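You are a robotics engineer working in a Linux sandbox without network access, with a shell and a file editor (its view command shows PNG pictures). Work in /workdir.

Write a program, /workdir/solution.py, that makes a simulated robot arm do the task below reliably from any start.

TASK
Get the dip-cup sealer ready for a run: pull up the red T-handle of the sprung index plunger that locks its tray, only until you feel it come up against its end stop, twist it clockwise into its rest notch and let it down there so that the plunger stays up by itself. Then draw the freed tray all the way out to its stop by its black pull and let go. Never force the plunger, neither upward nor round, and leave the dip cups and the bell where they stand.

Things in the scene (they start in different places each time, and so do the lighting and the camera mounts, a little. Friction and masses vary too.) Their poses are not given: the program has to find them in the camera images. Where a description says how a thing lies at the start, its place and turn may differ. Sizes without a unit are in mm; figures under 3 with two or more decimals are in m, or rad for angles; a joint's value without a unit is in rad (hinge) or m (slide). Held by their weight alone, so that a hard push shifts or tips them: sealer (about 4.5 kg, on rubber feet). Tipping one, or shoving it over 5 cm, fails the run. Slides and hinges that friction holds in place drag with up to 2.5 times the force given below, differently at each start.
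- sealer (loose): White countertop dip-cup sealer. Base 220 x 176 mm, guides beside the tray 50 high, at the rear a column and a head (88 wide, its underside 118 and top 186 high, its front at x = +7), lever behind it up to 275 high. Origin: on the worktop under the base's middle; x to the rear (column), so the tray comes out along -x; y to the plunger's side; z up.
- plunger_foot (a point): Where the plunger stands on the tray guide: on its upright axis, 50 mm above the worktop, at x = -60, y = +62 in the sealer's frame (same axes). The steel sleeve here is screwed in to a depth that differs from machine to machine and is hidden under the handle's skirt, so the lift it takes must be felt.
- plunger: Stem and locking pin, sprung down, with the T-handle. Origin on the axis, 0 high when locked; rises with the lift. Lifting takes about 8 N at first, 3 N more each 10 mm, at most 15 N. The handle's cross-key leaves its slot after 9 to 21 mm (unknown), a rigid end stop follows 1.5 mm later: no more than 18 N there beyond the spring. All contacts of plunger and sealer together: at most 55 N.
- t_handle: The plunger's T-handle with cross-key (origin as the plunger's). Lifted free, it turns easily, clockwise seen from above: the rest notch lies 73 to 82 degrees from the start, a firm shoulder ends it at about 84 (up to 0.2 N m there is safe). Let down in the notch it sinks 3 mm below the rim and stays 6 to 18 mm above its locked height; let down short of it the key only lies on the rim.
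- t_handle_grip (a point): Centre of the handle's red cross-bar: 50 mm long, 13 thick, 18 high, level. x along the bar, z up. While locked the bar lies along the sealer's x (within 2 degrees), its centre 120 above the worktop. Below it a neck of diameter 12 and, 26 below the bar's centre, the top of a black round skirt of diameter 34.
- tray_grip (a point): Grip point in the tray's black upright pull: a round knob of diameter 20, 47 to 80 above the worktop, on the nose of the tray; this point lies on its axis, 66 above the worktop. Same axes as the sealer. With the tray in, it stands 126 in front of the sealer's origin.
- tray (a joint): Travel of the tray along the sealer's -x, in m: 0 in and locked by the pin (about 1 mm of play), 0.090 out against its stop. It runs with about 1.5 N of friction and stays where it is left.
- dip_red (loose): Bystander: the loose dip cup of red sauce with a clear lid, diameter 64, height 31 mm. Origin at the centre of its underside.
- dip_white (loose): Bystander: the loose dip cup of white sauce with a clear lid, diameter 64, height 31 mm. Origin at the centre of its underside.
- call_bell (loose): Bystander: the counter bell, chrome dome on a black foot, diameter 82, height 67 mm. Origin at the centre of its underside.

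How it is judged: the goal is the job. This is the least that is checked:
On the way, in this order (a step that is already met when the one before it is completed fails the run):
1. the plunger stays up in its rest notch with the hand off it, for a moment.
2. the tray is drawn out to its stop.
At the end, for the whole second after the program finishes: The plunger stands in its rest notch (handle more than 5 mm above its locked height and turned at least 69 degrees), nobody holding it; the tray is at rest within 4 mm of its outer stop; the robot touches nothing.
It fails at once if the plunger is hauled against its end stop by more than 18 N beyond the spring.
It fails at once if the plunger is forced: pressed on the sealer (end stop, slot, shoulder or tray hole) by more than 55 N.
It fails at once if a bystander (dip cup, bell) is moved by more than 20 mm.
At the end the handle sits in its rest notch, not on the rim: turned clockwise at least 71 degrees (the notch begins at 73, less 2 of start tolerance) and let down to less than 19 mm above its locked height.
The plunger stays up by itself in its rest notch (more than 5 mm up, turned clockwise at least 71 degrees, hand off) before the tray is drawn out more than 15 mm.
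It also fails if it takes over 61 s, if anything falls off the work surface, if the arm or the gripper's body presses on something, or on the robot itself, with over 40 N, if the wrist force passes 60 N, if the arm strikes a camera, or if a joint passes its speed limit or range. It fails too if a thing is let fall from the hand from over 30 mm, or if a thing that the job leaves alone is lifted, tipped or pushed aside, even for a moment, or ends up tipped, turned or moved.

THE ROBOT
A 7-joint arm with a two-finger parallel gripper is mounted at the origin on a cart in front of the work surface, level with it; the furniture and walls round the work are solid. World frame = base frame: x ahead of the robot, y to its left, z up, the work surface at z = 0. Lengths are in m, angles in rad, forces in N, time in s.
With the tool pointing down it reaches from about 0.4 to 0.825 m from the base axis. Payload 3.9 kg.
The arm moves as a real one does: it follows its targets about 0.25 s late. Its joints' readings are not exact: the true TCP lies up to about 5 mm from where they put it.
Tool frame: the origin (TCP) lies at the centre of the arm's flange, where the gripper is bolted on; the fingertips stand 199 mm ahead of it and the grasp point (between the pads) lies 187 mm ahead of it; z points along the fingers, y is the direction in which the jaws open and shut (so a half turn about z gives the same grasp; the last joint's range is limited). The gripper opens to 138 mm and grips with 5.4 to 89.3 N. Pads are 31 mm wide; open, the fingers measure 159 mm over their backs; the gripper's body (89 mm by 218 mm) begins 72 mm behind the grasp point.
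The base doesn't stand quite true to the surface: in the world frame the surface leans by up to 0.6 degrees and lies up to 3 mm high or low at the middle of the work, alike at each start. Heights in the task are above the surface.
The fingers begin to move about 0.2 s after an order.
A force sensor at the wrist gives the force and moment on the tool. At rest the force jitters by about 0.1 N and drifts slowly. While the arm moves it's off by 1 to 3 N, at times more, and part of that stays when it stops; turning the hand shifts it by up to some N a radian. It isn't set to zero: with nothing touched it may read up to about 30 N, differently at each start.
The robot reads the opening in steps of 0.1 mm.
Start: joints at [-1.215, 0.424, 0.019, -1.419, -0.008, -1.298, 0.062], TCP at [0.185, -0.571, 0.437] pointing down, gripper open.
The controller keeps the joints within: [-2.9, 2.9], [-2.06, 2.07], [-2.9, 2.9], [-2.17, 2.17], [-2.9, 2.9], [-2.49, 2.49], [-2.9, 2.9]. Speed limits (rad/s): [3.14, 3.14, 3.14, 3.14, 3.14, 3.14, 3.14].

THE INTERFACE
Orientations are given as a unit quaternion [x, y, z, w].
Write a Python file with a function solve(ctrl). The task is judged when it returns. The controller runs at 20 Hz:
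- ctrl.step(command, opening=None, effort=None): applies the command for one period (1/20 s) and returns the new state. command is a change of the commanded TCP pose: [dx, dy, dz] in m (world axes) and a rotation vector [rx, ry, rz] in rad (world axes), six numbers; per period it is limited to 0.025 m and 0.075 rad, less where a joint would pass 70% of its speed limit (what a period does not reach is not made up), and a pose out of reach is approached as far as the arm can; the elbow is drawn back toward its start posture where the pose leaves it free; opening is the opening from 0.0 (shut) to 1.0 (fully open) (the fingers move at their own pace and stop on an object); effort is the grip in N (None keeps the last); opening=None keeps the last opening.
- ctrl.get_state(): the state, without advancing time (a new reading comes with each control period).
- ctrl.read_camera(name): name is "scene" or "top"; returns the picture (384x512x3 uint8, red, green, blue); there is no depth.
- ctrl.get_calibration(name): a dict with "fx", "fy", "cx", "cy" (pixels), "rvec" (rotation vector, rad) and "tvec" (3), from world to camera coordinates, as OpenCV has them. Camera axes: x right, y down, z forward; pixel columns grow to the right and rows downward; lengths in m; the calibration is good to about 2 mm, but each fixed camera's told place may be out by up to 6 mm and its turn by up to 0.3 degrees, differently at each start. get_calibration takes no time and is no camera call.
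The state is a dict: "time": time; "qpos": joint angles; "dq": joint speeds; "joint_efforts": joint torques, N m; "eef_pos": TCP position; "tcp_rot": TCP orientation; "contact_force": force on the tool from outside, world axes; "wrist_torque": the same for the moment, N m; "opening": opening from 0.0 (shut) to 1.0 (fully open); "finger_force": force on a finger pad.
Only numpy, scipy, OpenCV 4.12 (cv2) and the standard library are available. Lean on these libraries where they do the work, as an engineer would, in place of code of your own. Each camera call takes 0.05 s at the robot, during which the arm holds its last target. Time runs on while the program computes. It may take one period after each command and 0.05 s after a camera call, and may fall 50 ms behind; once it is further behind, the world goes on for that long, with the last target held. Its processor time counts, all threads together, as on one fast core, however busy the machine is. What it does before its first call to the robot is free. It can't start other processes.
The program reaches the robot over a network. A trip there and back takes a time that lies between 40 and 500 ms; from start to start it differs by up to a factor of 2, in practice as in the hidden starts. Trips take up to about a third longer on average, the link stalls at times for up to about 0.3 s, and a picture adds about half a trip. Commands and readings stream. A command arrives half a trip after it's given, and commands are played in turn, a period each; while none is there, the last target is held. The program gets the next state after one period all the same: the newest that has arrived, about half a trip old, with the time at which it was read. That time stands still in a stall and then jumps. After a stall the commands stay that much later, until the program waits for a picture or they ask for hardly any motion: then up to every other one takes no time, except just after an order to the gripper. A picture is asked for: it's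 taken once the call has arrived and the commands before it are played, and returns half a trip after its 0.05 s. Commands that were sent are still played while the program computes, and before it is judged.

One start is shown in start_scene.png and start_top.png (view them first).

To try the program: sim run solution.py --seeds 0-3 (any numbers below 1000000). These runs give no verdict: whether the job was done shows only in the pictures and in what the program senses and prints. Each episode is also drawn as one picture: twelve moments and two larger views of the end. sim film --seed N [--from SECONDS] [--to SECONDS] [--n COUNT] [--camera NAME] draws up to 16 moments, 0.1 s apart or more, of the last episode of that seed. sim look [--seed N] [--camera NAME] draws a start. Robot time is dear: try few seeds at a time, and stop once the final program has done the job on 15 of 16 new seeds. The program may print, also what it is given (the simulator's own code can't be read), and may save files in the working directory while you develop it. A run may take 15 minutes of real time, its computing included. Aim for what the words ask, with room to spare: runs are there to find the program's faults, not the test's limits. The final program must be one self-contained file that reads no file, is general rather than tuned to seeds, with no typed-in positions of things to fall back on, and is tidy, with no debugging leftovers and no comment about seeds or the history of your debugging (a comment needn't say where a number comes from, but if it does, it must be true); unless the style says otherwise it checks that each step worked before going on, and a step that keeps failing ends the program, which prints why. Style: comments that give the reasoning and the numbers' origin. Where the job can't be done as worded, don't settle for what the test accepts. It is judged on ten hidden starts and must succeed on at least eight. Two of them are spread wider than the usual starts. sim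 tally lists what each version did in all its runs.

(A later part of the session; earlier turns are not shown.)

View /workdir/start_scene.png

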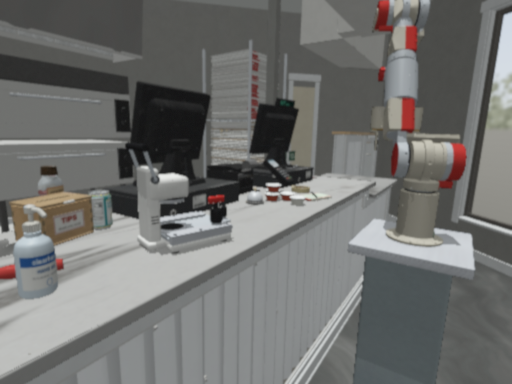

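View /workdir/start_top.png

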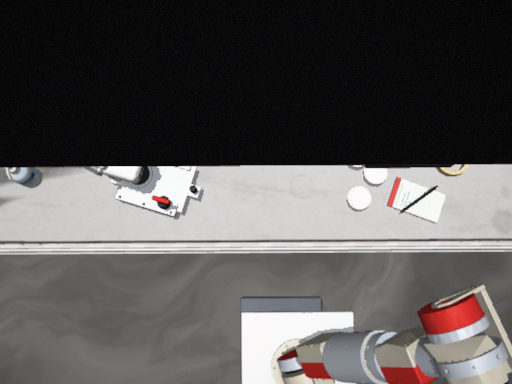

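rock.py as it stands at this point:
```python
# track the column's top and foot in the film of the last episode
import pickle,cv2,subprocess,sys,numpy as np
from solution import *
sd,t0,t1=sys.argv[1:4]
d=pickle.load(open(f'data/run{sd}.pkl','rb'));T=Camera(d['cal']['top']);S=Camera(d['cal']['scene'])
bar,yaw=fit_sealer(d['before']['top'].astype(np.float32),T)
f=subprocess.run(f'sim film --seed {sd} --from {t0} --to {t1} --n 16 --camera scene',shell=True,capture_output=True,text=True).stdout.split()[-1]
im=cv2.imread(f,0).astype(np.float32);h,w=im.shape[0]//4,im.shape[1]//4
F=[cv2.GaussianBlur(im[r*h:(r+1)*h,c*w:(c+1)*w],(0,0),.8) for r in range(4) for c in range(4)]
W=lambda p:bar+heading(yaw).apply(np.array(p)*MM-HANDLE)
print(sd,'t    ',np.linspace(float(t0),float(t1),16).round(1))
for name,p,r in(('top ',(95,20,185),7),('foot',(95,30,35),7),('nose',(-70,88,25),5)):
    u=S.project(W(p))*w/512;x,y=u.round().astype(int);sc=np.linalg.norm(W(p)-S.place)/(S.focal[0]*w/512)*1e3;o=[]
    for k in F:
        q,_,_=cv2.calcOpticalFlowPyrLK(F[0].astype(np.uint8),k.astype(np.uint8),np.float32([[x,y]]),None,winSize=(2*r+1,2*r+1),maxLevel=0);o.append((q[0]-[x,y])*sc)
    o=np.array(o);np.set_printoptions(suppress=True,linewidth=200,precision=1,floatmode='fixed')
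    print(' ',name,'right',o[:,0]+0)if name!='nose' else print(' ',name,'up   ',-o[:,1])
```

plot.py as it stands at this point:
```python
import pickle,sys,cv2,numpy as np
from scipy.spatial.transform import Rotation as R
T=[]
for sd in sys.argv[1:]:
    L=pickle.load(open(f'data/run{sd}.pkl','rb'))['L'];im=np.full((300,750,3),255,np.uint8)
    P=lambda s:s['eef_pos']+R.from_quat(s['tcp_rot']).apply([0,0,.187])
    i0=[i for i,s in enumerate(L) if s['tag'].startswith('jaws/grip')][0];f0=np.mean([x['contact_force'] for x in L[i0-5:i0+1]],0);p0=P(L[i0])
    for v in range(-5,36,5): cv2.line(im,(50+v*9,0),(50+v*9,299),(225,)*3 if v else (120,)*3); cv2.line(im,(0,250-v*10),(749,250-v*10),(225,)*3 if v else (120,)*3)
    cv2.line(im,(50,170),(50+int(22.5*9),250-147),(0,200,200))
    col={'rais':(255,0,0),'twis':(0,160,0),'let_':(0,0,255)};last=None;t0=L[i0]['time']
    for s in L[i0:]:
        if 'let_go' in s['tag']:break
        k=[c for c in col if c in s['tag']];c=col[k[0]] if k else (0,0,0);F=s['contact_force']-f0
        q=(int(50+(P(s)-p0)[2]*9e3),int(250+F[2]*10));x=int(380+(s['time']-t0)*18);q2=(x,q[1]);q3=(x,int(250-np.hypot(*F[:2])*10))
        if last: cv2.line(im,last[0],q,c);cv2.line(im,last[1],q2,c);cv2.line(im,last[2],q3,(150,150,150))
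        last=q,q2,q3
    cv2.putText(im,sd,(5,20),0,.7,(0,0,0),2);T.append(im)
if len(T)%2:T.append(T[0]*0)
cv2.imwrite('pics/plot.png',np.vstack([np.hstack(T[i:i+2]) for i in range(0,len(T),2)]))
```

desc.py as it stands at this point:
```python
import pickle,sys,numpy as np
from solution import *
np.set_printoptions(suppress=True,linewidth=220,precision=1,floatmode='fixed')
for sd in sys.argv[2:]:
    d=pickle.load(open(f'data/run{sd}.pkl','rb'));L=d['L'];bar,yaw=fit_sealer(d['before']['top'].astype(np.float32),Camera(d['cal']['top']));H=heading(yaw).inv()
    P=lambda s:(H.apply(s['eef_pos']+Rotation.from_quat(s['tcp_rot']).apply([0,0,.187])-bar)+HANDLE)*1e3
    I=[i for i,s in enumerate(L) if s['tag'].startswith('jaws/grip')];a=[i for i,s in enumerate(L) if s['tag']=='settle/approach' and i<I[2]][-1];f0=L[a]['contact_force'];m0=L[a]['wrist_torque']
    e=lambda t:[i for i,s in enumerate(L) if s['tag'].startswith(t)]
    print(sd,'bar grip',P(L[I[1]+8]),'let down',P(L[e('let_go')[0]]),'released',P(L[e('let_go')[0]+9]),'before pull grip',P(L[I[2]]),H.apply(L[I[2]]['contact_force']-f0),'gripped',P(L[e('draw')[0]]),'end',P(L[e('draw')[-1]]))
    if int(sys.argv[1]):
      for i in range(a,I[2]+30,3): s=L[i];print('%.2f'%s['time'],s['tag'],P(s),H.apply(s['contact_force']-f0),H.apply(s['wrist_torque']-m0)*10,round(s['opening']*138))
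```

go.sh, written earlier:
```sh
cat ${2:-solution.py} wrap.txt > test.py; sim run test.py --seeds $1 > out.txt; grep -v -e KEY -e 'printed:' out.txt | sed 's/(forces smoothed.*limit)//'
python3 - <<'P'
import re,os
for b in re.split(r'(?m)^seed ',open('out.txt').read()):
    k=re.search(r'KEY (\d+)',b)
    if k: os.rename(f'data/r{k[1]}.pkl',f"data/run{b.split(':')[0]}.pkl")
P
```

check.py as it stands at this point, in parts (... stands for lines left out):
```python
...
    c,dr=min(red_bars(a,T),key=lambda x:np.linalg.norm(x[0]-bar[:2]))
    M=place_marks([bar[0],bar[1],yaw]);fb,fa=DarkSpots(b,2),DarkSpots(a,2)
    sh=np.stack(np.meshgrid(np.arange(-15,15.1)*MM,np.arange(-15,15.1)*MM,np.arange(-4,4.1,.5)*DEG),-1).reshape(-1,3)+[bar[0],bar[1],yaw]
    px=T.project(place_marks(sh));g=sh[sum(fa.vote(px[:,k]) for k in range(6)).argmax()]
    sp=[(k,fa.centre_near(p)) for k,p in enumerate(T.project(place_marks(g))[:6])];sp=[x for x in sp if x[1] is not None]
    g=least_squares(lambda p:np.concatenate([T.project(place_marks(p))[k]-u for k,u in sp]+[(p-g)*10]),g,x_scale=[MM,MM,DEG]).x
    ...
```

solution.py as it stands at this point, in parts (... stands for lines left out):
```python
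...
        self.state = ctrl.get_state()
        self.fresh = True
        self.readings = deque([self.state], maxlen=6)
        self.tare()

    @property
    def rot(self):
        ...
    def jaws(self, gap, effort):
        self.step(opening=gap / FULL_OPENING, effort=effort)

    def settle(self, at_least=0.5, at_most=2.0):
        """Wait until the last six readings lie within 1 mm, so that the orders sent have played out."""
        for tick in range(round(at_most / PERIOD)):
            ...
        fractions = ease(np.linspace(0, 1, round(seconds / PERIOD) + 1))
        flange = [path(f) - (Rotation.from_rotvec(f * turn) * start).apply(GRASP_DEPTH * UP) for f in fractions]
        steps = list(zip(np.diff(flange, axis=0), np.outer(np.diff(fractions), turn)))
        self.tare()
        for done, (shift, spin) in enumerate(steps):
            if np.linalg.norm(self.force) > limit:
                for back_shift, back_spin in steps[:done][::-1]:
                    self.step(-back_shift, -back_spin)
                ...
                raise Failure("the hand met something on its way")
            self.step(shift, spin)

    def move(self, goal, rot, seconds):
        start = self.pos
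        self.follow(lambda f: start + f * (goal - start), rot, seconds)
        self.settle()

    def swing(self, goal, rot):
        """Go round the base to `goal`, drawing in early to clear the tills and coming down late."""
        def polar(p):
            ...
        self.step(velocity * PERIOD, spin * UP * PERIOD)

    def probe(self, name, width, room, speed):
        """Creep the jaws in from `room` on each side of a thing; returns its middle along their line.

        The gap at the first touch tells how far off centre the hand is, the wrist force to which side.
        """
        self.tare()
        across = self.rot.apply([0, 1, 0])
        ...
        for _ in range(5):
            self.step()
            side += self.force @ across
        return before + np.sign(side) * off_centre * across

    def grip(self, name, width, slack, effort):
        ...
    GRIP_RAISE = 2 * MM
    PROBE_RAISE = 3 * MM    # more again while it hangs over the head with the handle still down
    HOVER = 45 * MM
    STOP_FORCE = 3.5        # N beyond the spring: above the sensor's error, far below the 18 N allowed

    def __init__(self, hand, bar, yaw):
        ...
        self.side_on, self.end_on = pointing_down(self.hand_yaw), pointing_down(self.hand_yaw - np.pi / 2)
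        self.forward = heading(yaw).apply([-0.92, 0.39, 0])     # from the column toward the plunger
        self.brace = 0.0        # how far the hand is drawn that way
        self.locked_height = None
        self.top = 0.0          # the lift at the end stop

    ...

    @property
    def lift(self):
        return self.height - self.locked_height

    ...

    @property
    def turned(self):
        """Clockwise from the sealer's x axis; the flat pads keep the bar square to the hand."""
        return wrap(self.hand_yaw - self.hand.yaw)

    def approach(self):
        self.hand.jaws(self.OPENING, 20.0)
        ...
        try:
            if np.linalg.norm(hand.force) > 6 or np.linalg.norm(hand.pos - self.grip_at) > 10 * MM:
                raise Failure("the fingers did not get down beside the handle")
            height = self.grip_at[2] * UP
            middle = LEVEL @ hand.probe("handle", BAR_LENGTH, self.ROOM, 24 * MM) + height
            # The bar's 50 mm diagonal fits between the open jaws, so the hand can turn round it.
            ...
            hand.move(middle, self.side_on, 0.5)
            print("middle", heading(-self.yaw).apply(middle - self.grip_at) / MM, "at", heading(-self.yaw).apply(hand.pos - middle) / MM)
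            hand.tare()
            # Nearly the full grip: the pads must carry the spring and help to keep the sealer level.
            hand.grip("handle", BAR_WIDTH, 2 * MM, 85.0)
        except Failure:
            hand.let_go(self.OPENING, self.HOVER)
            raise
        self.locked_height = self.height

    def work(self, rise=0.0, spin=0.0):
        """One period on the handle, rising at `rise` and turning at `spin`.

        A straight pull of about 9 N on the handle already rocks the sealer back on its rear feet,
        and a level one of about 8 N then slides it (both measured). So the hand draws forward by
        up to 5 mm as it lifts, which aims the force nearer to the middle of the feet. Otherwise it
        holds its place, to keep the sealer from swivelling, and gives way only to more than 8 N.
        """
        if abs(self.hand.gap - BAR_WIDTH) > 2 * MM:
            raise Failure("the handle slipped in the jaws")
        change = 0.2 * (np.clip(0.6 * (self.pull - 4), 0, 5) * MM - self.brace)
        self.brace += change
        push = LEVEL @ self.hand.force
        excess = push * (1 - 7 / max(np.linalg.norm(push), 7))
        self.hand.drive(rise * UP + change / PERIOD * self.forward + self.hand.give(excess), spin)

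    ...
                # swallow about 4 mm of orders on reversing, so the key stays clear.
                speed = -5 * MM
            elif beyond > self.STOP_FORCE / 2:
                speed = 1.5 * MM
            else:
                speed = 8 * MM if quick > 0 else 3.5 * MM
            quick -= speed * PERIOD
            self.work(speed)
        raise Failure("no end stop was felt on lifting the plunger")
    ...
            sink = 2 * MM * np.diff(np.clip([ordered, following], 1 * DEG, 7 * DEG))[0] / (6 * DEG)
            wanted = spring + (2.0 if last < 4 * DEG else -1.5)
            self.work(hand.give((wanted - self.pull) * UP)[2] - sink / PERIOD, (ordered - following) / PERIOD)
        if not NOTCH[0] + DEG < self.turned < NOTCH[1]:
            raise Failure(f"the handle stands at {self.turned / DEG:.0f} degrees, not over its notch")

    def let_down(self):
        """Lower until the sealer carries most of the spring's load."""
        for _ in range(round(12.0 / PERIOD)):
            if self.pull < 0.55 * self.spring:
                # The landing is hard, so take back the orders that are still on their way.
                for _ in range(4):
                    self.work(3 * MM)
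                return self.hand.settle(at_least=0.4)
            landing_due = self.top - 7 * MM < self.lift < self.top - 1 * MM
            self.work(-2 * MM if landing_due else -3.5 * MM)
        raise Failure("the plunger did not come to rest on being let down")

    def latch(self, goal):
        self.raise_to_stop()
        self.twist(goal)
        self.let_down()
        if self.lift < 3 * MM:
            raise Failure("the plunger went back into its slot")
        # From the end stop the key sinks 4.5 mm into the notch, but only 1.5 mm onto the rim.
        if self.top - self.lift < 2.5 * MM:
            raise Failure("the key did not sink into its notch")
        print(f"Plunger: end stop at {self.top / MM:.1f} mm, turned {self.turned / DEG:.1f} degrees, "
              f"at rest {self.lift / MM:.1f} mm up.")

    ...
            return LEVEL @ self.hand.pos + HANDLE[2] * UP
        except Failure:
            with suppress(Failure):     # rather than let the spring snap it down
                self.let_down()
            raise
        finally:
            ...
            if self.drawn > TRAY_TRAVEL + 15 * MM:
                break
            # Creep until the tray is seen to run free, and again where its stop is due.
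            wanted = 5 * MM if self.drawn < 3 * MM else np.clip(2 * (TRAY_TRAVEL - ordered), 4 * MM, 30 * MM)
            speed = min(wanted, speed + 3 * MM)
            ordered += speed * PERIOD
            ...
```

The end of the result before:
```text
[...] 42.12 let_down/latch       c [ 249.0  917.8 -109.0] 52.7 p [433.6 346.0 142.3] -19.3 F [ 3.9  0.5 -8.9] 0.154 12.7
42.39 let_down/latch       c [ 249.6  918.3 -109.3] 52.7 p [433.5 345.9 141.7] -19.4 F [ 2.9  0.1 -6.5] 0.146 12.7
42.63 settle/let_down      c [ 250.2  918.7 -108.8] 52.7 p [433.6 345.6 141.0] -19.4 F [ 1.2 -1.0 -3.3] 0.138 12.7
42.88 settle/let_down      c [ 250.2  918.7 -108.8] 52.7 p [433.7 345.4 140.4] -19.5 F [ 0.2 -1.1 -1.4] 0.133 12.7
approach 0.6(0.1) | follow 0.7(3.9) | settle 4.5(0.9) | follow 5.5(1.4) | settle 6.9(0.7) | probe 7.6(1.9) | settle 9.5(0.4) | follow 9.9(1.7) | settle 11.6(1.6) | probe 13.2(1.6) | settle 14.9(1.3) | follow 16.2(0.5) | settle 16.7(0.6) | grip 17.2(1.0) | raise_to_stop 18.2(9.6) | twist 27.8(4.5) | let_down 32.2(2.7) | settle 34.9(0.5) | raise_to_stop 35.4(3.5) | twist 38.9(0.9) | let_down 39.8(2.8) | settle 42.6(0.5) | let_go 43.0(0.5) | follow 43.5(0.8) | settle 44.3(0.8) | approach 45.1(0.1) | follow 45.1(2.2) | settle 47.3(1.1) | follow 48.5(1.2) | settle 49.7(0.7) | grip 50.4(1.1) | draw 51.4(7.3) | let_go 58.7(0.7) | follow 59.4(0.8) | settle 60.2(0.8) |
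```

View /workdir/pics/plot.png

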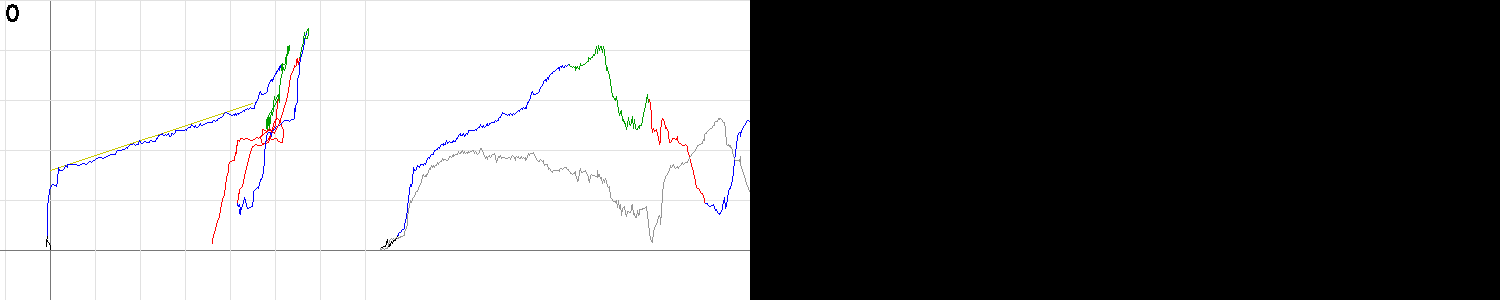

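```bash
cd /workdir; python3 - <<'E'
import pickle,numpy as np
from solution import *
np.set_printoptions(suppress=True,linewidth=220,precision=1,floatmode='fixed')
L=pickle.load(open('data/run0.pkl','rb'))['L']
for i,s in enumerate(L):
    if 9<s['time']<35 and i%(12 if s['time']<25 else 4)==0:
        r=Rotation.from_quat(s['tcp_rot']);print('%.2f'%s['time'],s['tag'][:6],(s['qpos']-[.7,.4,0,-1.6,0,-1,0])*1e3,s['joint_efforts'],(s['eef_pos']*1e3)[:2],r.apply([0,0,187])[:2])
E
python3 rock.py 0 16 46
```

```text
9.03 jaws/p [ -10.6   53.4   40.5 -109.5  -20.9   27.0 1260.2] [  1.9 -18.0  -4.5  17.5   0.1  -0.2  -0.1] [443.6 344.6] [0.8 0.8]
9.64 settle [  -1.4   55.5   27.8 -106.2  -13.8   27.5 1251.4] [  2.0 -17.9  -4.5  17.2   0.2   0.3   0.1] [444.0 344.9] [1.0 1.0]
10.24 follow [   5.3   56.7   18.6 -105.0   -9.4   25.8 1243.2] [ -0.1 -18.6  -3.7  17.2   0.0  -0.6  -0.2] [443.7 344.6] [0.8 0.8]
10.83 follow [ -51.5   56.4   93.4 -110.7  -46.7   26.9  865.3] [ -2.4 -42.5   2.4   5.1  -1.7   0.3  -0.1] [447.3 346.0] [0.2 0.8]
11.44 follow [-150.6   45.4  227.2 -137.3 -114.5   27.2  139.9] [ -2.2 -41.0   3.0   4.8  -1.5   0.6  -0.2] [447.4 345.1] [-0.5  0.3]
12.04 settle [-166.0   41.7  250.1 -146.2 -129.2   31.5 -201.9] [  1.9 -40.7  -3.2   4.7   0.1   0.7  -0.1] [446.3 344.9] [0.2 0.1]
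12.64 settle [-126.9   38.5  198.2 -147.4 -103.1   31.4 -235.7] [  1.9 -34.2  -3.3  14.6   0.2   0.7  -0.1] [442.2 342.5] [-0.2 -0.5]
13.23 jaws/p [ -94.9   41.7  154.4 -135.8  -81.6   31.3 -255.7] [  1.9 -17.7  -3.7  17.4   0.1   0.6  -0.1] [443.2 343.1] [ 0.4 -0.0]
13.83 jaws/p [ -69.0   48.3  119.0 -128.7  -63.8   31.7 -272.1] [  1.8 -17.9  -3.9  17.4   0.2   0.6  -0.2] [443.6 343.4] [ 0.1 -0.1]
14.44 jaws/p [ -48.0   51.8   90.3 -123.4  -49.1   31.7 -285.6] [  1.9 -18.0  -4.2  17.4   0.2   0.4  -0.1] [443.7 343.4] [ 0.2 -0.1]
15.04 settle [ -35.0   54.9   66.0 -118.8  -39.3   33.6 -296.2] [  2.3 -17.9  -4.0  17.3   0.3   0.3  -0.1] [445.8 341.3] [ 0.8 -0.1]
15.64 settle [ -11.2   57.2   50.4 -115.8  -27.0   31.5 -304.7] [  0.3 -17.7  -6.2  17.4  -0.1  -0.6  -0.2] [441.0 347.0] [0.1 0.1]
16.23 follow [  -8.1   59.3   35.1 -113.2  -20.2   30.6 -311.6] [  1.9 -18.1  -4.5  17.5   0.2  -0.6  -0.0] [443.7 343.2] [ 0.2 -0.1]
16.84 settle [   7.5   59.9   24.2 -112.4  -13.3   30.6 -311.9] [  1.8 -24.0  -4.8  12.1   0.3   0.2   0.2] [440.6 346.4] [ 0.0 -0.0]
17.43 grip/t [  17.4   59.9   14.8 -112.4   -7.9   32.1 -311.9] [  1.9 -29.9  -4.7   4.2   0.2   0.7  -0.2] [439.1 347.5] [0.2 0.2]
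18.04 grip/t [  23.5   60.0    7.1 -114.0   -3.1   32.9 -315.9] [  1.4 -29.0  -5.4   5.8  -0.1   0.2  -0.1] [438.0 347.0] [0.0 0.1]
18.62 raise_ [  27.8   60.1    0.9 -114.1    0.0   34.3 -319.4] [  1.4 -26.3  -5.8  11.5  -0.2  -0.8  -0.2] [437.9 346.8] [0.2 0.3]
19.24 raise_ [  31.3   60.5   -3.7 -108.5    2.3   26.2 -321.8] [  1.2 -40.0  -6.6  16.7  -0.2  -3.0  -0.1] [438.2 347.2] [-0.2 -0.1]
19.82 raise_ [  34.8   56.4   -8.1 -106.4    4.4   21.2 -323.6] [  1.3 -45.9  -6.6  15.9  -0.1  -3.9  -0.1] [437.7 346.9] [-0.0  0.0]
20.44 raise_ [  37.6   51.6  -11.8 -103.7    6.1   15.4 -325.1] [  1.5 -46.2  -6.7  15.7  -0.1  -4.4  -0.1] [437.3 346.6] [0.2 0.2]
21.04 raise_ [  39.7   49.0  -14.6 -102.2    7.4   12.2 -326.2] [  1.5 -46.6  -6.7  15.5  -0.1  -4.7  -0.1] [437.1 346.4] [0.4 0.3]
21.63 raise_ [  41.3   47.1  -16.7  -99.7    8.4    8.0 -327.0] [  1.4 -46.8  -6.6  15.6  -0.1  -4.7  -0.1] [437.0 346.5] [0.4 0.3]
22.15 raise_ [  42.4   45.8  -18.1  -97.1    9.0    3.9 -327.4] [  1.5 -47.1  -6.7  15.8  -0.1  -4.8  -0.1] [437.1 346.6] [0.4 0.3]
22.82 raise_ [  43.5   44.6  -19.4  -93.9    9.6   -1.0 -327.9] [  1.5 -47.6  -6.7  16.0  -0.1  -4.7  -0.1] [437.2 346.8] [0.3 0.2]
23.44 raise_ [  43.7   43.3  -20.6  -91.0    9.5   -6.7 -328.1] [  1.7 -47.9  -6.5  16.5   0.1  -4.7  -0.2] [437.5 346.5] [ 0.2 -0.0]
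24.04 raise_ [  44.5   42.1  -21.2  -87.6    9.5  -11.9 -328.1] [  1.9 -48.3  -6.5  16.9   0.1  -4.7  -0.2] [437.7 346.8] [ 0.1 -0.1]
24.63 raise_ [  44.7   41.2  -21.5  -85.0    9.5  -15.9 -328.1] [  1.7 -48.6  -6.4  17.1   0.2  -4.6  -0.1] [437.9 347.0] [ 0.1 -0.2]
25.04 raise_ [  44.9   40.6  -21.7  -83.2    9.5  -18.7 -328.1] [  1.7 -48.8  -6.5  17.2   0.2  -4.6  -0.2] [438.0 347.1] [ 0.0 -0.3]
25.23 raise_ [  44.9   40.3  -21.7  -82.1    9.5  -20.4 -328.1] [  1.7 -49.0  -6.4  17.4   0.2  -4.6  -0.2] [438.1 347.2] [-0.0 -0.3]
25.44 raise_ [  44.8   39.9  -21.9  -81.2    9.2  -22.7 -328.5] [  1.9 -49.3  -6.5  17.6   0.2  -4.4  -0.1] [438.1 347.1] [-0.1 -0.5]
25.64 raise_ [  44.8   39.8  -21.9  -80.1    9.2  -23.9 -328.5] [  1.7 -50.1  -6.6  17.9   0.1  -4.7  -0.2] [438.3 347.2] [-0.1 -0.5]
25.78 raise_ [  44.8   39.7  -21.9  -79.5    9.0  -25.4 -328.5] [  1.7 -50.3  -6.5  18.1   0.2  -4.4  -0.1] [438.3 347.1] [-0.2 -0.6]
26.02 raise_ [  43.2   39.4  -21.9  -78.7    9.1  -28.9 -328.5] [  1.7 -50.8  -6.5  18.8   0.1  -4.1  -0.2] [438.6 346.3] [-0.6 -0.9]
26.23 raise_ [  42.9   39.3  -21.9  -78.0    9.0  -30.5 -328.5] [  1.7 -51.1  -6.5  19.0   0.2  -4.0  -0.1] [438.8 346.1] [-0.7 -1.0]
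26.43 raise_ [  42.3   39.2  -21.9  -77.4    9.0  -32.2 -328.5] [  1.6 -51.5  -6.5  19.4   0.1  -4.0  -0.1] [438.9 345.9] [-0.8 -1.1]
26.63 raise_ [  41.3   39.0  -21.9  -76.7    9.0  -34.6 -328.5] [  1.6 -51.7  -6.5  19.8   0.1  -3.6  -0.1] [439.2 345.3] [-1.0 -1.3]
26.84 raise_ [  40.6   38.9  -21.9  -76.2    9.0  -36.2 -328.5] [  1.6 -52.1  -6.5  20.1   0.1  -3.6  -0.2] [439.4 345.0] [-1.2 -1.4]
26.92 raise_ [  40.5   38.9  -21.9  -76.1    9.0  -36.5 -328.5] [  1.5 -52.1  -6.4  20.1   0.2  -3.6  -0.1] [439.4 344.9] [-1.2 -1.4]
27.23 raise_ [  39.8   38.7  -21.9  -75.7    9.0  -37.9 -328.5] [  1.5 -52.4  -6.5  20.4   0.1  -3.4  -0.2] [439.6 344.6] [-1.3 -1.5]
27.43 raise_ [  39.3   38.5  -21.9  -75.7    9.0  -38.6 -328.5] [  1.6 -52.4  -6.5  20.5   0.1  -3.4  -0.1] [439.7 344.3] [-1.4 -1.6]
27.64 raise_ [  39.1   38.4  -21.9  -75.5    9.0  -39.2 -328.9] [  1.6 -52.6  -6.5  20.5   0.1  -3.4  -0.1] [439.7 344.2] [-1.4 -1.6]
27.84 twist/ [  38.8   38.4  -21.9  -75.5    9.0  -39.4 -328.9] [  1.7 -50.9  -6.6  19.7   0.1  -3.0  -0.1] [439.8 344.0] [-1.4 -1.6]
28.04 twist/ [  38.8   38.4  -21.9  -75.5    9.0  -39.4 -328.9] [  1.9 -48.9  -6.2  18.8   0.2  -2.3  -0.1] [439.8 344.0] [-1.4 -1.6]
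28.23 twist/ [  39.6   38.4  -24.0  -75.6    9.5  -39.8 -324.9] [  2.3 -47.4  -5.8  18.8   0.2  -2.1   0.1] [439.9 343.5] [-1.5 -1.8]
28.42 twist/ [  42.7   38.4  -28.3  -75.5   11.6  -39.3 -306.1] [  2.3 -43.8  -6.1  19.2   0.3  -1.6   0.2] [439.7 343.4] [-1.4 -1.7]
28.42 twist/ [  42.7   38.4  -28.3  -75.5   11.6  -39.3 -306.1] [  2.3 -43.8  -6.1  19.2   0.3  -1.6   0.2] [439.7 343.4] [-1.4 -1.7]
28.84 twist/ [  50.0   38.5  -42.1  -75.8   18.5  -39.9 -243.6] [  2.3 -35.5  -6.1  20.0   0.2  -0.7   0.1] [439.7 341.4] [-1.5 -1.8]
29.03 twist/ [  53.2   38.5  -46.5  -75.8   20.6  -39.1 -221.2] [  2.2 -33.3  -6.0  20.5   0.2  -0.8   0.1] [439.6 341.3] [-1.4 -1.7]
29.23 twist/ [  55.2   38.5  -49.5  -75.8   22.2  -38.6 -200.7] [  2.2 -31.0  -6.1  21.1   0.2  -0.9   0.2] [439.5 341.1] [-1.3 -1.6]
29.44 twist/ [  61.9   38.6  -60.4  -76.0   27.2  -38.6 -146.4] [  2.4 -26.0  -5.9  23.2   0.4  -0.6   0.2] [439.2 340.0] [-1.3 -1.6]
29.64 twist/ [ 72.0  41.3 -74.6 -73.8  34.3 -39.0 -74.2] [  2.4 -26.0  -6.1  22.1   0.4  -0.4   0.1] [439.2 339.9] [-1.3 -1.7]
29.82 twist/ [ 82.1  44.2 -88.9 -71.8  41.7 -38.8   1.4] [  2.6 -25.6  -6.0  22.1   0.4  -0.4   0.2] [439.2 339.8] [-1.3 -1.7]
30.04 twist/ [  94.4   47.8 -106.6  -69.4   50.8  -38.6   98.3] [  2.6 -25.1  -6.1  21.9   0.4  -0.2   0.2] [439.2 339.7] [-1.4 -1.7]
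30.15 twist/ [ 100.6   49.7 -115.4  -68.1   55.4  -38.6  148.9] [  2.6 -24.8  -6.1  21.9   0.4  -0.1   0.2] [439.1 339.6] [-1.4 -1.7]
30.43 twist/ [ 116.3   54.5 -137.9  -65.0   67.3  -38.6  285.3] [  2.6 -24.1  -6.1  21.7   0.5  -0.0   0.2] [439.1 339.4] [-1.4 -1.8]
30.63 twist/ [ 126.5   57.8 -152.7  -62.8   75.2  -38.8  382.5] [  2.7 -24.0  -6.2  21.6   0.5   0.1   0.1] [439.1 339.3] [-1.4 -1.8]
30.84 twist/ [ 132.3   59.6 -161.1  -61.6   79.7  -39.0  459.6] [  2.7 -23.7  -6.1  21.6   0.4   0.1   0.1] [439.1 339.3] [-1.4 -1.8]
31.04 twist/ [ 137.9   61.3 -169.2  -60.4   84.2  -39.2  536.3] [  2.8 -23.7  -6.1  21.8   0.4   0.0   0.1] [439.1 339.2] [-1.4 -1.8]
31.23 twist/ [ 144.0   63.2 -178.0  -59.0   89.0  -39.4  614.3] [  2.7 -23.7  -6.2  22.0   0.4  -0.2   0.2] [439.1 339.2] [-1.4 -1.8]
31.44 twist/ [ 150.1   65.2 -186.8  -57.6   93.9  -39.6  703.0] [  2.7 -23.7  -6.2  22.1   0.4  -0.3   0.1] [439.1 339.2] [-1.4 -1.8]
31.62 twist/ [ 153.6   66.3 -192.0  -56.9   96.7  -39.7  770.7] [  2.8 -23.8  -6.3  22.2   0.5  -0.4   0.2] [439.1 339.1] [-1.4 -1.8]
31.82 twist/ [ 155.5   67.0 -194.6  -56.5   98.2  -39.8  832.0] [  3.1 -24.1  -6.1  22.7   0.5  -0.3   0.1] [439.0 339.2] [-1.4 -1.8]
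32.02 twist/ [ 159.7   67.7 -195.1  -52.4   93.6  -44.1  884.7] [  3.3 -25.2  -3.6  23.4   0.8   0.7   0.2] [438.7 341.1] [-1.1 -2.5]
32.23 let_do [ 161.3   67.8 -193.2  -51.6   96.0  -43.6  924.4] [  1.7 -29.4   1.4  25.3   0.5   2.3   0.2] [437.8 343.0] [-1.3 -1.9]
32.43 let_do [ 159.5   67.6 -182.3  -51.6   97.5  -41.4  943.2] [ -1.5 -37.8   1.4  25.3  -0.7   3.3   0.1] [436.0 346.9] [-1.7 -0.9]
32.63 let_do [ 155.4   67.6 -170.3  -51.9   93.9  -39.1  951.5] [ -2.4 -50.3   0.9  23.9  -1.4   4.0   0.1] [435.1 349.8] [-1.8 -0.5]
32.83 let_do [ 151.7   64.8 -160.4  -51.8   86.0  -35.1  956.6] [ -2.6 -51.1   0.9  20.3  -1.7   4.0   0.1] [435.0 351.7] [-0.7 -0.1]
33.04 let_do [ 140.2   61.3 -149.1  -52.5   82.6  -36.0  961.3] [ -4.1 -52.4  -0.5  15.1  -3.1   5.3   0.1] [436.1 350.5] [-0.9  0.4]
33.23 let_do [ 133.4   59.9 -140.2  -52.7   78.9  -36.2  965.1] [ -4.6 -52.2  -0.7  12.9  -3.3   5.9   0.1] [436.5 350.6] [-1.0  0.6]
33.43 let_do [ 127.4   59.0 -131.9  -54.4   74.7  -35.4  968.9] [ -4.7 -51.8  -0.5  13.5  -3.4   6.1   0.2] [436.6 350.6] [-1.1  0.5]
33.64 let_do [ 121.8   57.9 -124.0  -57.0   70.7  -33.1  972.4] [ -4.7 -51.6  -0.5  13.4  -3.4   6.1   0.2] [436.5 350.5] [-1.0  0.6]
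33.84 let_do [ 116.8   57.1 -117.0  -59.2   67.1  -31.4  975.6] [ -4.7 -51.5  -0.5  13.3  -3.4   6.1   0.2] [436.5 350.4] [-1.1  0.6]
34.03 let_do [ 112.3   56.9 -110.6  -60.7   63.8  -30.2  978.5] [ -4.7 -51.4  -0.4  13.5  -3.5   6.2   0.2] [436.6 350.5] [-1.1  0.5]
34.23 let_do [ 107.9   56.7 -104.4  -62.2   60.7  -28.8  981.3] [ -4.7 -51.3  -0.4  13.5  -3.4   6.3   0.2] [436.7 350.5] [-1.2  0.5]
34.39 let_do [104.6  56.3 -99.8 -63.5  58.4 -28.0 983.4] [ -4.6 -50.8  -0.3  13.6  -3.5   6.4   0.2] [436.6 350.5] [-1.2  0.4]
34.63 let_do [100.0  55.7 -93.5 -65.2  55.0 -27.2 986.4] [ -4.7 -49.8  -0.1  13.3  -3.4   6.8   0.1] [436.6 350.4] [-1.3  0.3]
34.83 let_do [ 96.5  55.2 -88.6 -66.7  52.4 -26.5 988.7] [ -4.7 -48.9   0.0  13.3  -3.4   7.0   0.2] [436.6 350.3] [-1.4  0.3]
0 t     [16. 18. 20. 22. 24. 26. 28. 30. 32. 34. 36. 38. 40. 42. 44. 46.]
  top  right [ 0.0 -0.1 -1.5 -1.8 -2.8 -3.2 -1.9  2.2  2.6 -5.4 -3.8 -6.6 -3.6  0.3  8.4  8.4]
  foot right [ 0.0  0.0 -0.2 -0.3 -0.1  0.7  2.9  6.5  6.7  3.6  3.8  3.2  5.0  5.6  8.0  8.0]
  nose up    [-0.0 -0.6  0.5  0.6  1.0  2.3  2.4 -3.4  3.8  1.5  1.0  1.9  3.4  2.7  2.2  6.5]
```

```bash
cd /workdir; python3 - <<'E'
s=open('solution.py').read()
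def rep(a,b):
    global s
    assert s.count(a)==1,a
    s=s.replace(a,b)
def between(a,b,new):
    global s
    i=s.index(a);j=s.index(b,i);s=s[:i]+new+s[j:]
rep("returns its middle along their line.\n\n        The gap at the first touch tells how far off centre the hand is, the wrist force to which side.\n",
    "returns the shift that centres them.\n\n        The gap at the first touch tells how far off centre the hand is, the wrist force to which side.\n        Also returns where the hand stood at the touch, before it was bent aside.\n")
rep("return before + np.sign(side) * off_centre * across","return np.sign(side) * off_centre * across, before")
rep('''        self.tare()
        for done, (shift''','''        unloaded = self.force
        for done, (shift''')
rep("if np.linalg.norm(self.force) > limit:","if np.linalg.norm(self.force - unloaded) > limit:")
between("    def move(self, goal","    def swing(",'''    def shift(self, change, rot, seconds):
        self.follow(lambda f: f * change, rot, seconds)

    def move(self, goal, rot, seconds):
        self.tare()
        self.shift(goal - self.pos, rot, seconds)
        self.settle()

''')
rep("at_least=0.5, at_most=2.0","at_least=0.5, at_most=1.5")
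between("            height = self.grip_at[2] * UP","            # Nearly the full",'''            lengthwise, stood = hand.probe("handle", BAR_LENGTH, self.ROOM, 24 * MM)
            middle = LEVEL @ (stood + lengthwise) + self.grip_at[2] * UP
            # The bar's 52 mm diagonal fits between the open jaws, so the hand can turn round it.
            hand.shift(middle - stood, self.side_on, 1.7)
            hand.settle(at_least=0.6, at_most=0.9)
            sideways, stood = hand.probe("handle", BAR_WIDTH, self.ROOM - 2 * MM, 18 * MM)
            across = self.side_on.apply([0, 1, 0])
            drift = stood - middle
            hand.shift(sideways - drift + across * (drift @ across), self.side_on, 0.5)
''')
rep("def work(self, rise=0.0, spin=0.0):","def work(self, rise=0.0, spin=0.0, firm=6.0):")
rep("up to 5 mm as it lifts","up to 3 mm as it lifts")
rep("gives way only to more than 8 N.","gives way only to more than `firm` N.")
rep("np.clip(0.6 * (self.pull - 4), 0, 5) * MM","np.clip(0.4 * (self.pull - 4), 0, 3) * MM")
rep("(1 - 7 / max(np.linalg.norm(push), 7))","(1 - firm / max(np.linalg.norm(push), firm))")
rep("else 3.5 * MM\n            quick","else 4 * MM\n            quick")
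rep("speed = 1.5 * MM","speed = 2 * MM")
rep("self.work(3 * MM)","self.work(3 * MM, firm=2.0)")
rep("else -3.5 * MM)","else -3.5 * MM, firm=2.0)")
rep("self.top - self.lift < 2.5 * MM","self.top - self.lift < 2 * MM")
rep("wanted = 5 * MM if self.drawn < 3 * MM","wanted = 7 * MM if self.drawn < 2 * MM")
rep("2 * (TRAY_TRAVEL - ordered), 4 * MM","2.5 * (TRAY_TRAVEL + 2 * MM - ordered), 4 * MM")
open('solution.py','w').write(s)
E
bash go.sh 0,4,5,10; python3 check.py 0 4 5 10; python3 plot.py 0 4 5 10; python3 desc.py 0 0 4 5 10
```

View /workdir/pics/plot.png

```text
seed 0: ran (59.21 s)
  peaks : {'wrist_N': 23.33, 'joint_speed': 0.41}
    Plunger: end stop at 21.7 mm, turned 77.2 degrees, at rest 19.4 mm up.
    Tray: stop felt after 88.0 mm.
    The plunger rests in its notch and the tray is out.
    END 52.3
seed 4: ran (51.14 s)
  peaks : {'wrist_N': 25.3, 'joint_speed': 0.41}
    Plunger: end stop at 17.4 mm, turned 77.6 degrees, at rest 14.3 mm up.
    Tray: stop felt after 88.6 mm.
    The plunger rests in its notch and the tray is out.
    END 44.2
seed 5: ran (48.35 s)
  peaks : {'wrist_N': 22.74, 'joint_speed': 0.45}
    Plunger: end stop at 11.3 mm, turned 77.6 degrees, at rest 6.8 mm up.
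    Tray: stop felt after 88.4 mm.
    The plunger rests in its notch and the tray is out.
    END 41.4
seed 10: ran (50.72 s)
  peaks : {'wrist_N': 24.69, 'joint_speed': 0.42}
    Plunger: end stop at 16.3 mm, turned 77.5 degrees, at rest 12.6 mm up.
    Tray: stop felt after 89.1 mm.
    The plunger rests in its notch and the tray is out.
    END 43.8
seed 0 drawn, picture: /workdir/pics/film_39_0.png
seed 4 drawn, picture: /workdir/pics/film_39_4.png
seed 5 drawn, picture: /workdir/pics/film_39_5.png
seed 10 drawn, picture: /workdir/pics/film_39_10.png
4 run
0 turned 74.9 tray 92.6 sealer moved 6.8 mm -1.5 deg (3 screws) pull max 20.3 min -4.2 r 0.560 yaw 60
4 turned 81.3 tray 76.0 sealer moved 18.7 mm 2.2 deg (3 screws) pull max 21.7 min -0.6 r 0.538 yaw 61
5 turned 79.9 tray 88.3 sealer moved 2.5 mm 0.8 deg (6 screws) pull max 19.7 min -0.5 r 0.469 yaw 66
10 turned 79.8 tray 88.8 sealer moved 4.6 mm 1.4 deg (3 screws) pull max 21.3 min -1.5 r 0.539 yaw 63
0 bar grip [-58.2  67.9 122.3] let down [-55.2  73.4 143.0] released [-51.7  72.4 144.6] before pull grip [-119.8   10.5   72.1] [-0.2  0.1 -0.4] gripped [-122.4   12.4   71.6] end [-212.9   14.9   71.6]
4 bar grip [-54.7  58.2 122.0] let down [-53.9  57.9 137.1] released [-48.2  55.4 139.8] before pull grip [-119.0   -5.0   71.8] [ 0.2 -0.5  0.3] gripped [-118.9   -5.1   71.9] end [-209.3   -4.4   72.3]
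5 bar grip [-56.1  63.2 122.0] let down [-57.7  61.5 129.8] released [-47.9  68.0 130.5] before pull grip [-122.8   -1.2   71.7] [-0.8  0.4  0.2] gripped [-123.5   -2.1   71.1] end [-212.9   -5.1   71.0]
10 bar grip [-58.9  63.0 122.0] let down [-61.5  60.6 134.6] released [-52.4  63.0 135.7] before pull grip [-125.6   -2.7   72.4] [-0.1  0.1  0.9] gripped [-125.6   -3.6   72.2] end [-216.1   -5.5   72.1]
```

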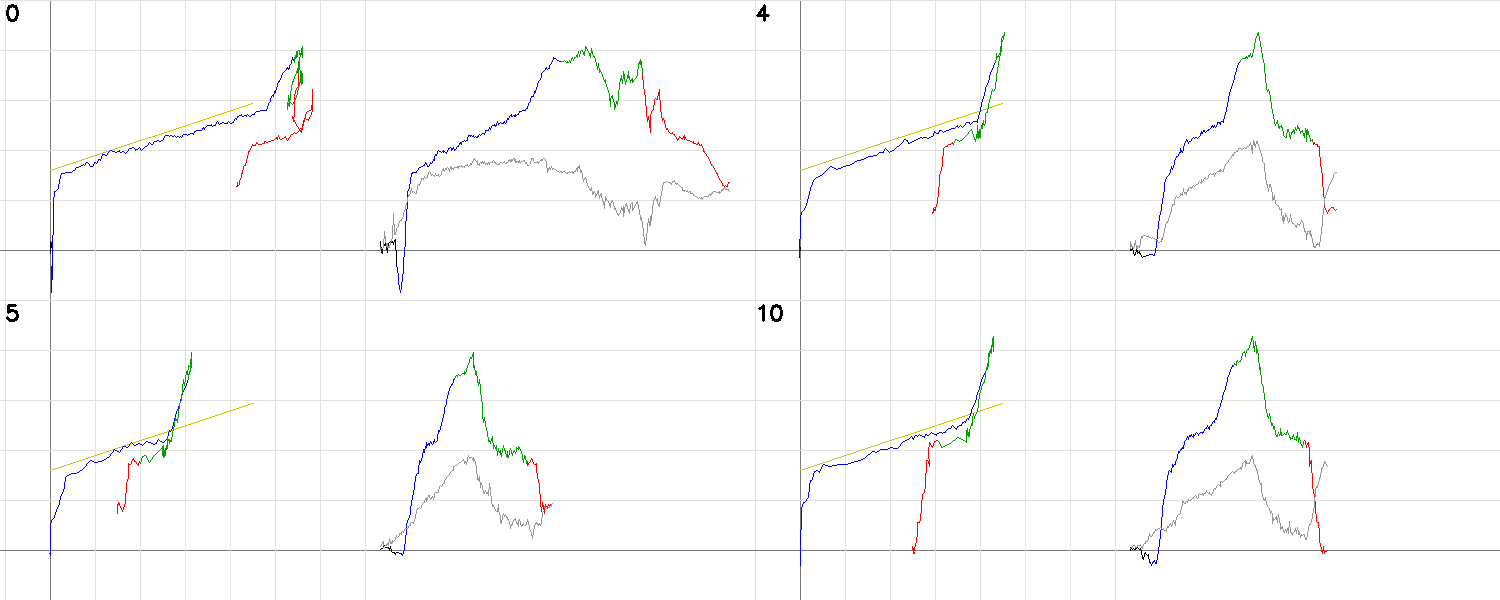

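View /workdir/pics/check.png

```bash
cd /workdir; python3 - <<'E'
s=open('solution.py').read()
def rep(a,b):
    global s
    assert s.count(a)==1,a
    s=s.replace(a,b)
rep('''        """Clockwise from the sealer's x axis; the flat pads keep the bar square to the hand."""
        return wrap(self.hand_yaw - self.hand.yaw)
''','''        """Clockwise from the sealer's x axis as it was seen; the flat pads keep the bar square to the hand."""
        return wrap(self.hand_yaw - self.hand.yaw)

    @property
    def key_angle(self):
        """The turn on the sealer itself: a hand that strays sideways swivels the sealer with it."""
        strayed = (self.hand.pos - self.locked_at) @ heading(self.yaw).apply([0, 1, 0])
        return self.turned - strayed / self.SWIVEL_ARM
''')
rep("self.locked_height = None","self.locked_at = None   # the hand's place on the locked handle")
rep("self.locked_height = self.height","self.locked_at = np.r_[hand.pos[:2], self.height]")
rep("self.locked_height","self.locked_at[2]")
rep("    STOP_FORCE = 3.5 ","    SWIVEL_ARM = 120 * MM   # from the plunger back to where the sealer pivots (estimated)\n    STOP_FORCE = 3.5 ")
rep('''        if not NOTCH[0] + DEG < self.turned < NOTCH[1]:
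            raise Failure(f"the handle stands at {self.turned / DEG:.0f} degrees, not over its notch")''',
'''        if self.turned < NOTCH[0]:
            raise Failure(f"the handle would not turn past {self.turned / DEG:.0f} degrees")''')
rep('''    def let_down(self):
        """Lower until the sealer carries most of the spring's load."""''','''    def let_down(self, angle):
        """Lower until the sealer carries most of the spring's load, keeping the key at `angle`."""''')
rep("if self.pull < 0.55 * self.spring:","if self.pull < SPRING_PRELOAD / 2:")
rep("self.work(-2 * MM if landing_due else -3.5 * MM, firm=2.0)","# 0.8 of the error a second is slow enough for the longest delay.\n            spin = np.clip(0.8 * (self.key_angle - angle), -3 * DEG, 3 * DEG)\n            self.work(-2 * MM if landing_due else -3.5 * MM, spin, firm=2.0)")
rep("        self.let_down()\n        if self.lift < 3","        self.let_down(goal)\n        if self.lift < 3")
rep("self.let_down()\n","self.let_down(self.key_angle)\n")
rep('''        if self.top - self.lift < 2 * MM:''','''        if self.top - self.lift < 2 * MM or not NOTCH[0] - DEG < self.key_angle < NOTCH[1] + DEG:''')
rep("turned {self.turned / DEG:.1f} degrees, ","turned {self.key_angle / DEG:.1f} degrees, ")
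open('solution.py','w').write(s)
s=open('check.py').read()
s=s.replace("sum(fa.vote(px[:,k]) for k in range(6)).argmax()","(sum(fa.vote(px[:,k]) for k in range(6))-4e3*np.linalg.norm(sh[:,:2]-bar[:2],axis=1)).argmax()")
open('check.py','w').write(s)
E
python3 check.py 4; bash go.sh 0,2,6,12; python3 check.py 0 2 6 12; python3 plot.py 0 2 6 12; python3 desc.py 0 0 2 6 12
```

View /workdir/pics/plot.png

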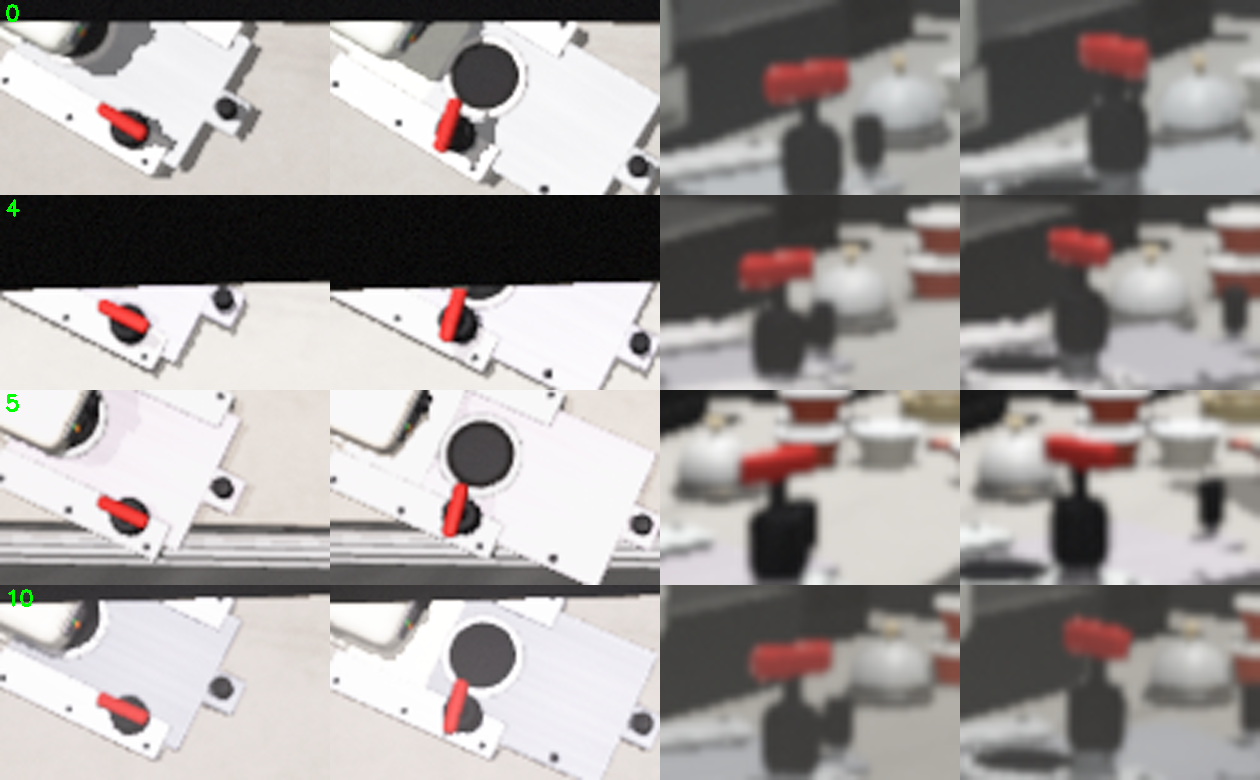

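```text
4 turned 79.0 tray 89.7 sealer moved 1.0 mm -0.1 deg (2 screws) pull max 21.7 min -0.6 r 0.538 yaw 61
seed 0: ran (54.9 s)
  peaks : {'wrist_N': 23.33, 'joint_speed': 0.42}
    Plunger: end stop at 21.7 mm, turned 77.4 degrees, at rest 18.9 mm up.
    Tray: stop felt after 88.0 mm.
    The plunger rests in its notch and the tray is out.
    END 53.1
seed 2: ran (58.88 s)
  peaks : {'wrist_N': 24.15, 'joint_speed': 0.42}
    Plunger: end stop at 18.9 mm, turned 77.4 degrees, at rest 15.0 mm up.
    Tray: stop felt after 88.2 mm.
    The plunger rests in its notch and the tray is out.
    END 51.9
seed 6: ran (56.67 s)
  peaks : {'wrist_N': 23.96, 'joint_speed': 0.45}
    Trying again: the key did not sink into its notch
    Plunger: end stop at 24.6 mm, turned 79.8 degrees, at rest 17.6 mm up.
    Tray: stop felt after 89.3 mm.
    The plunger rests in its notch and the tray is out.
    END 55.0
seed 12: ran (51.14 s)
  peaks : {'wrist_N': 24.96, 'joint_speed': 0.42}
    Plunger: end stop at 18.7 mm, turned 77.7 degrees, at rest 14.7 mm up.
    Tray: stop felt after 89.2 mm.
    The plunger rests in its notch and the tray is out.
    END 43.9
seed 0 drawn, picture: /workdir/pics/film_43_0.png
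seed 2 drawn, picture: /workdir/pics/film_43_2.png
seed 6 drawn, picture: /workdir/pics/film_43_6.png
seed 12 drawn, picture: /workdir/pics/film_43_12.png
4 run
0 turned 78.0 tray 42.8 sealer moved 6.0 mm -1.0 deg (2 screws) pull max 20.3 min -4.2 r 0.560 yaw 60
2 turned 77.3 tray 90.6 sealer moved 3.5 mm -0.6 deg (3 screws) pull max 20.1 min -1.2 r 0.536 yaw 62
6 turned 79.7 tray 24.9 sealer moved 2.6 mm -0.0 deg (5 screws) pull max 22.0 min -4.7 r 0.451 yaw 76
12 turned 78.6 tray 89.9 sealer moved 1.4 mm 0.8 deg (3 screws) pull max 21.5 min -0.7 r 0.507 yaw 78
0 bar grip [-58.2  67.9 122.3] let down [-55.9  73.6 141.8] released [-52.4  72.8 143.1] before pull grip [-120.2   10.7   72.3] [-0.5 -0.2 -0.2] gripped [-123.0   12.5   71.1] end [-213.4   14.5   71.4]
2 bar grip [-58.6  67.3 122.4] let down [-57.6  69.2 138.2] released [-57.1  69.3 136.6] before pull grip [-122.5    6.3   72.0] [-0.0 -0.4  0.5] gripped [-124.9    8.4   71.3] end [-215.5   11.9   71.4]
6 bar grip [-54.5  63.1 122.0] let down [-53.9  63.4 139.5] released [-43.4  68.1 139.1] before pull grip [-120.0    0.9   71.9] [0.5 0.0 0.0] gripped [-120.8    2.1   71.3] end [-211.6    2.0   72.1]
12 bar grip [-59.9  62.5 122.0] let down [-61.0  61.4 136.8] released [-51.8  64.8 137.6] before pull grip [-126.3   -1.5   71.8] [0.2 0.1 0.0] gripped [-126.2   -2.0   71.5] end [-216.9   -3.2   70.8]
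```

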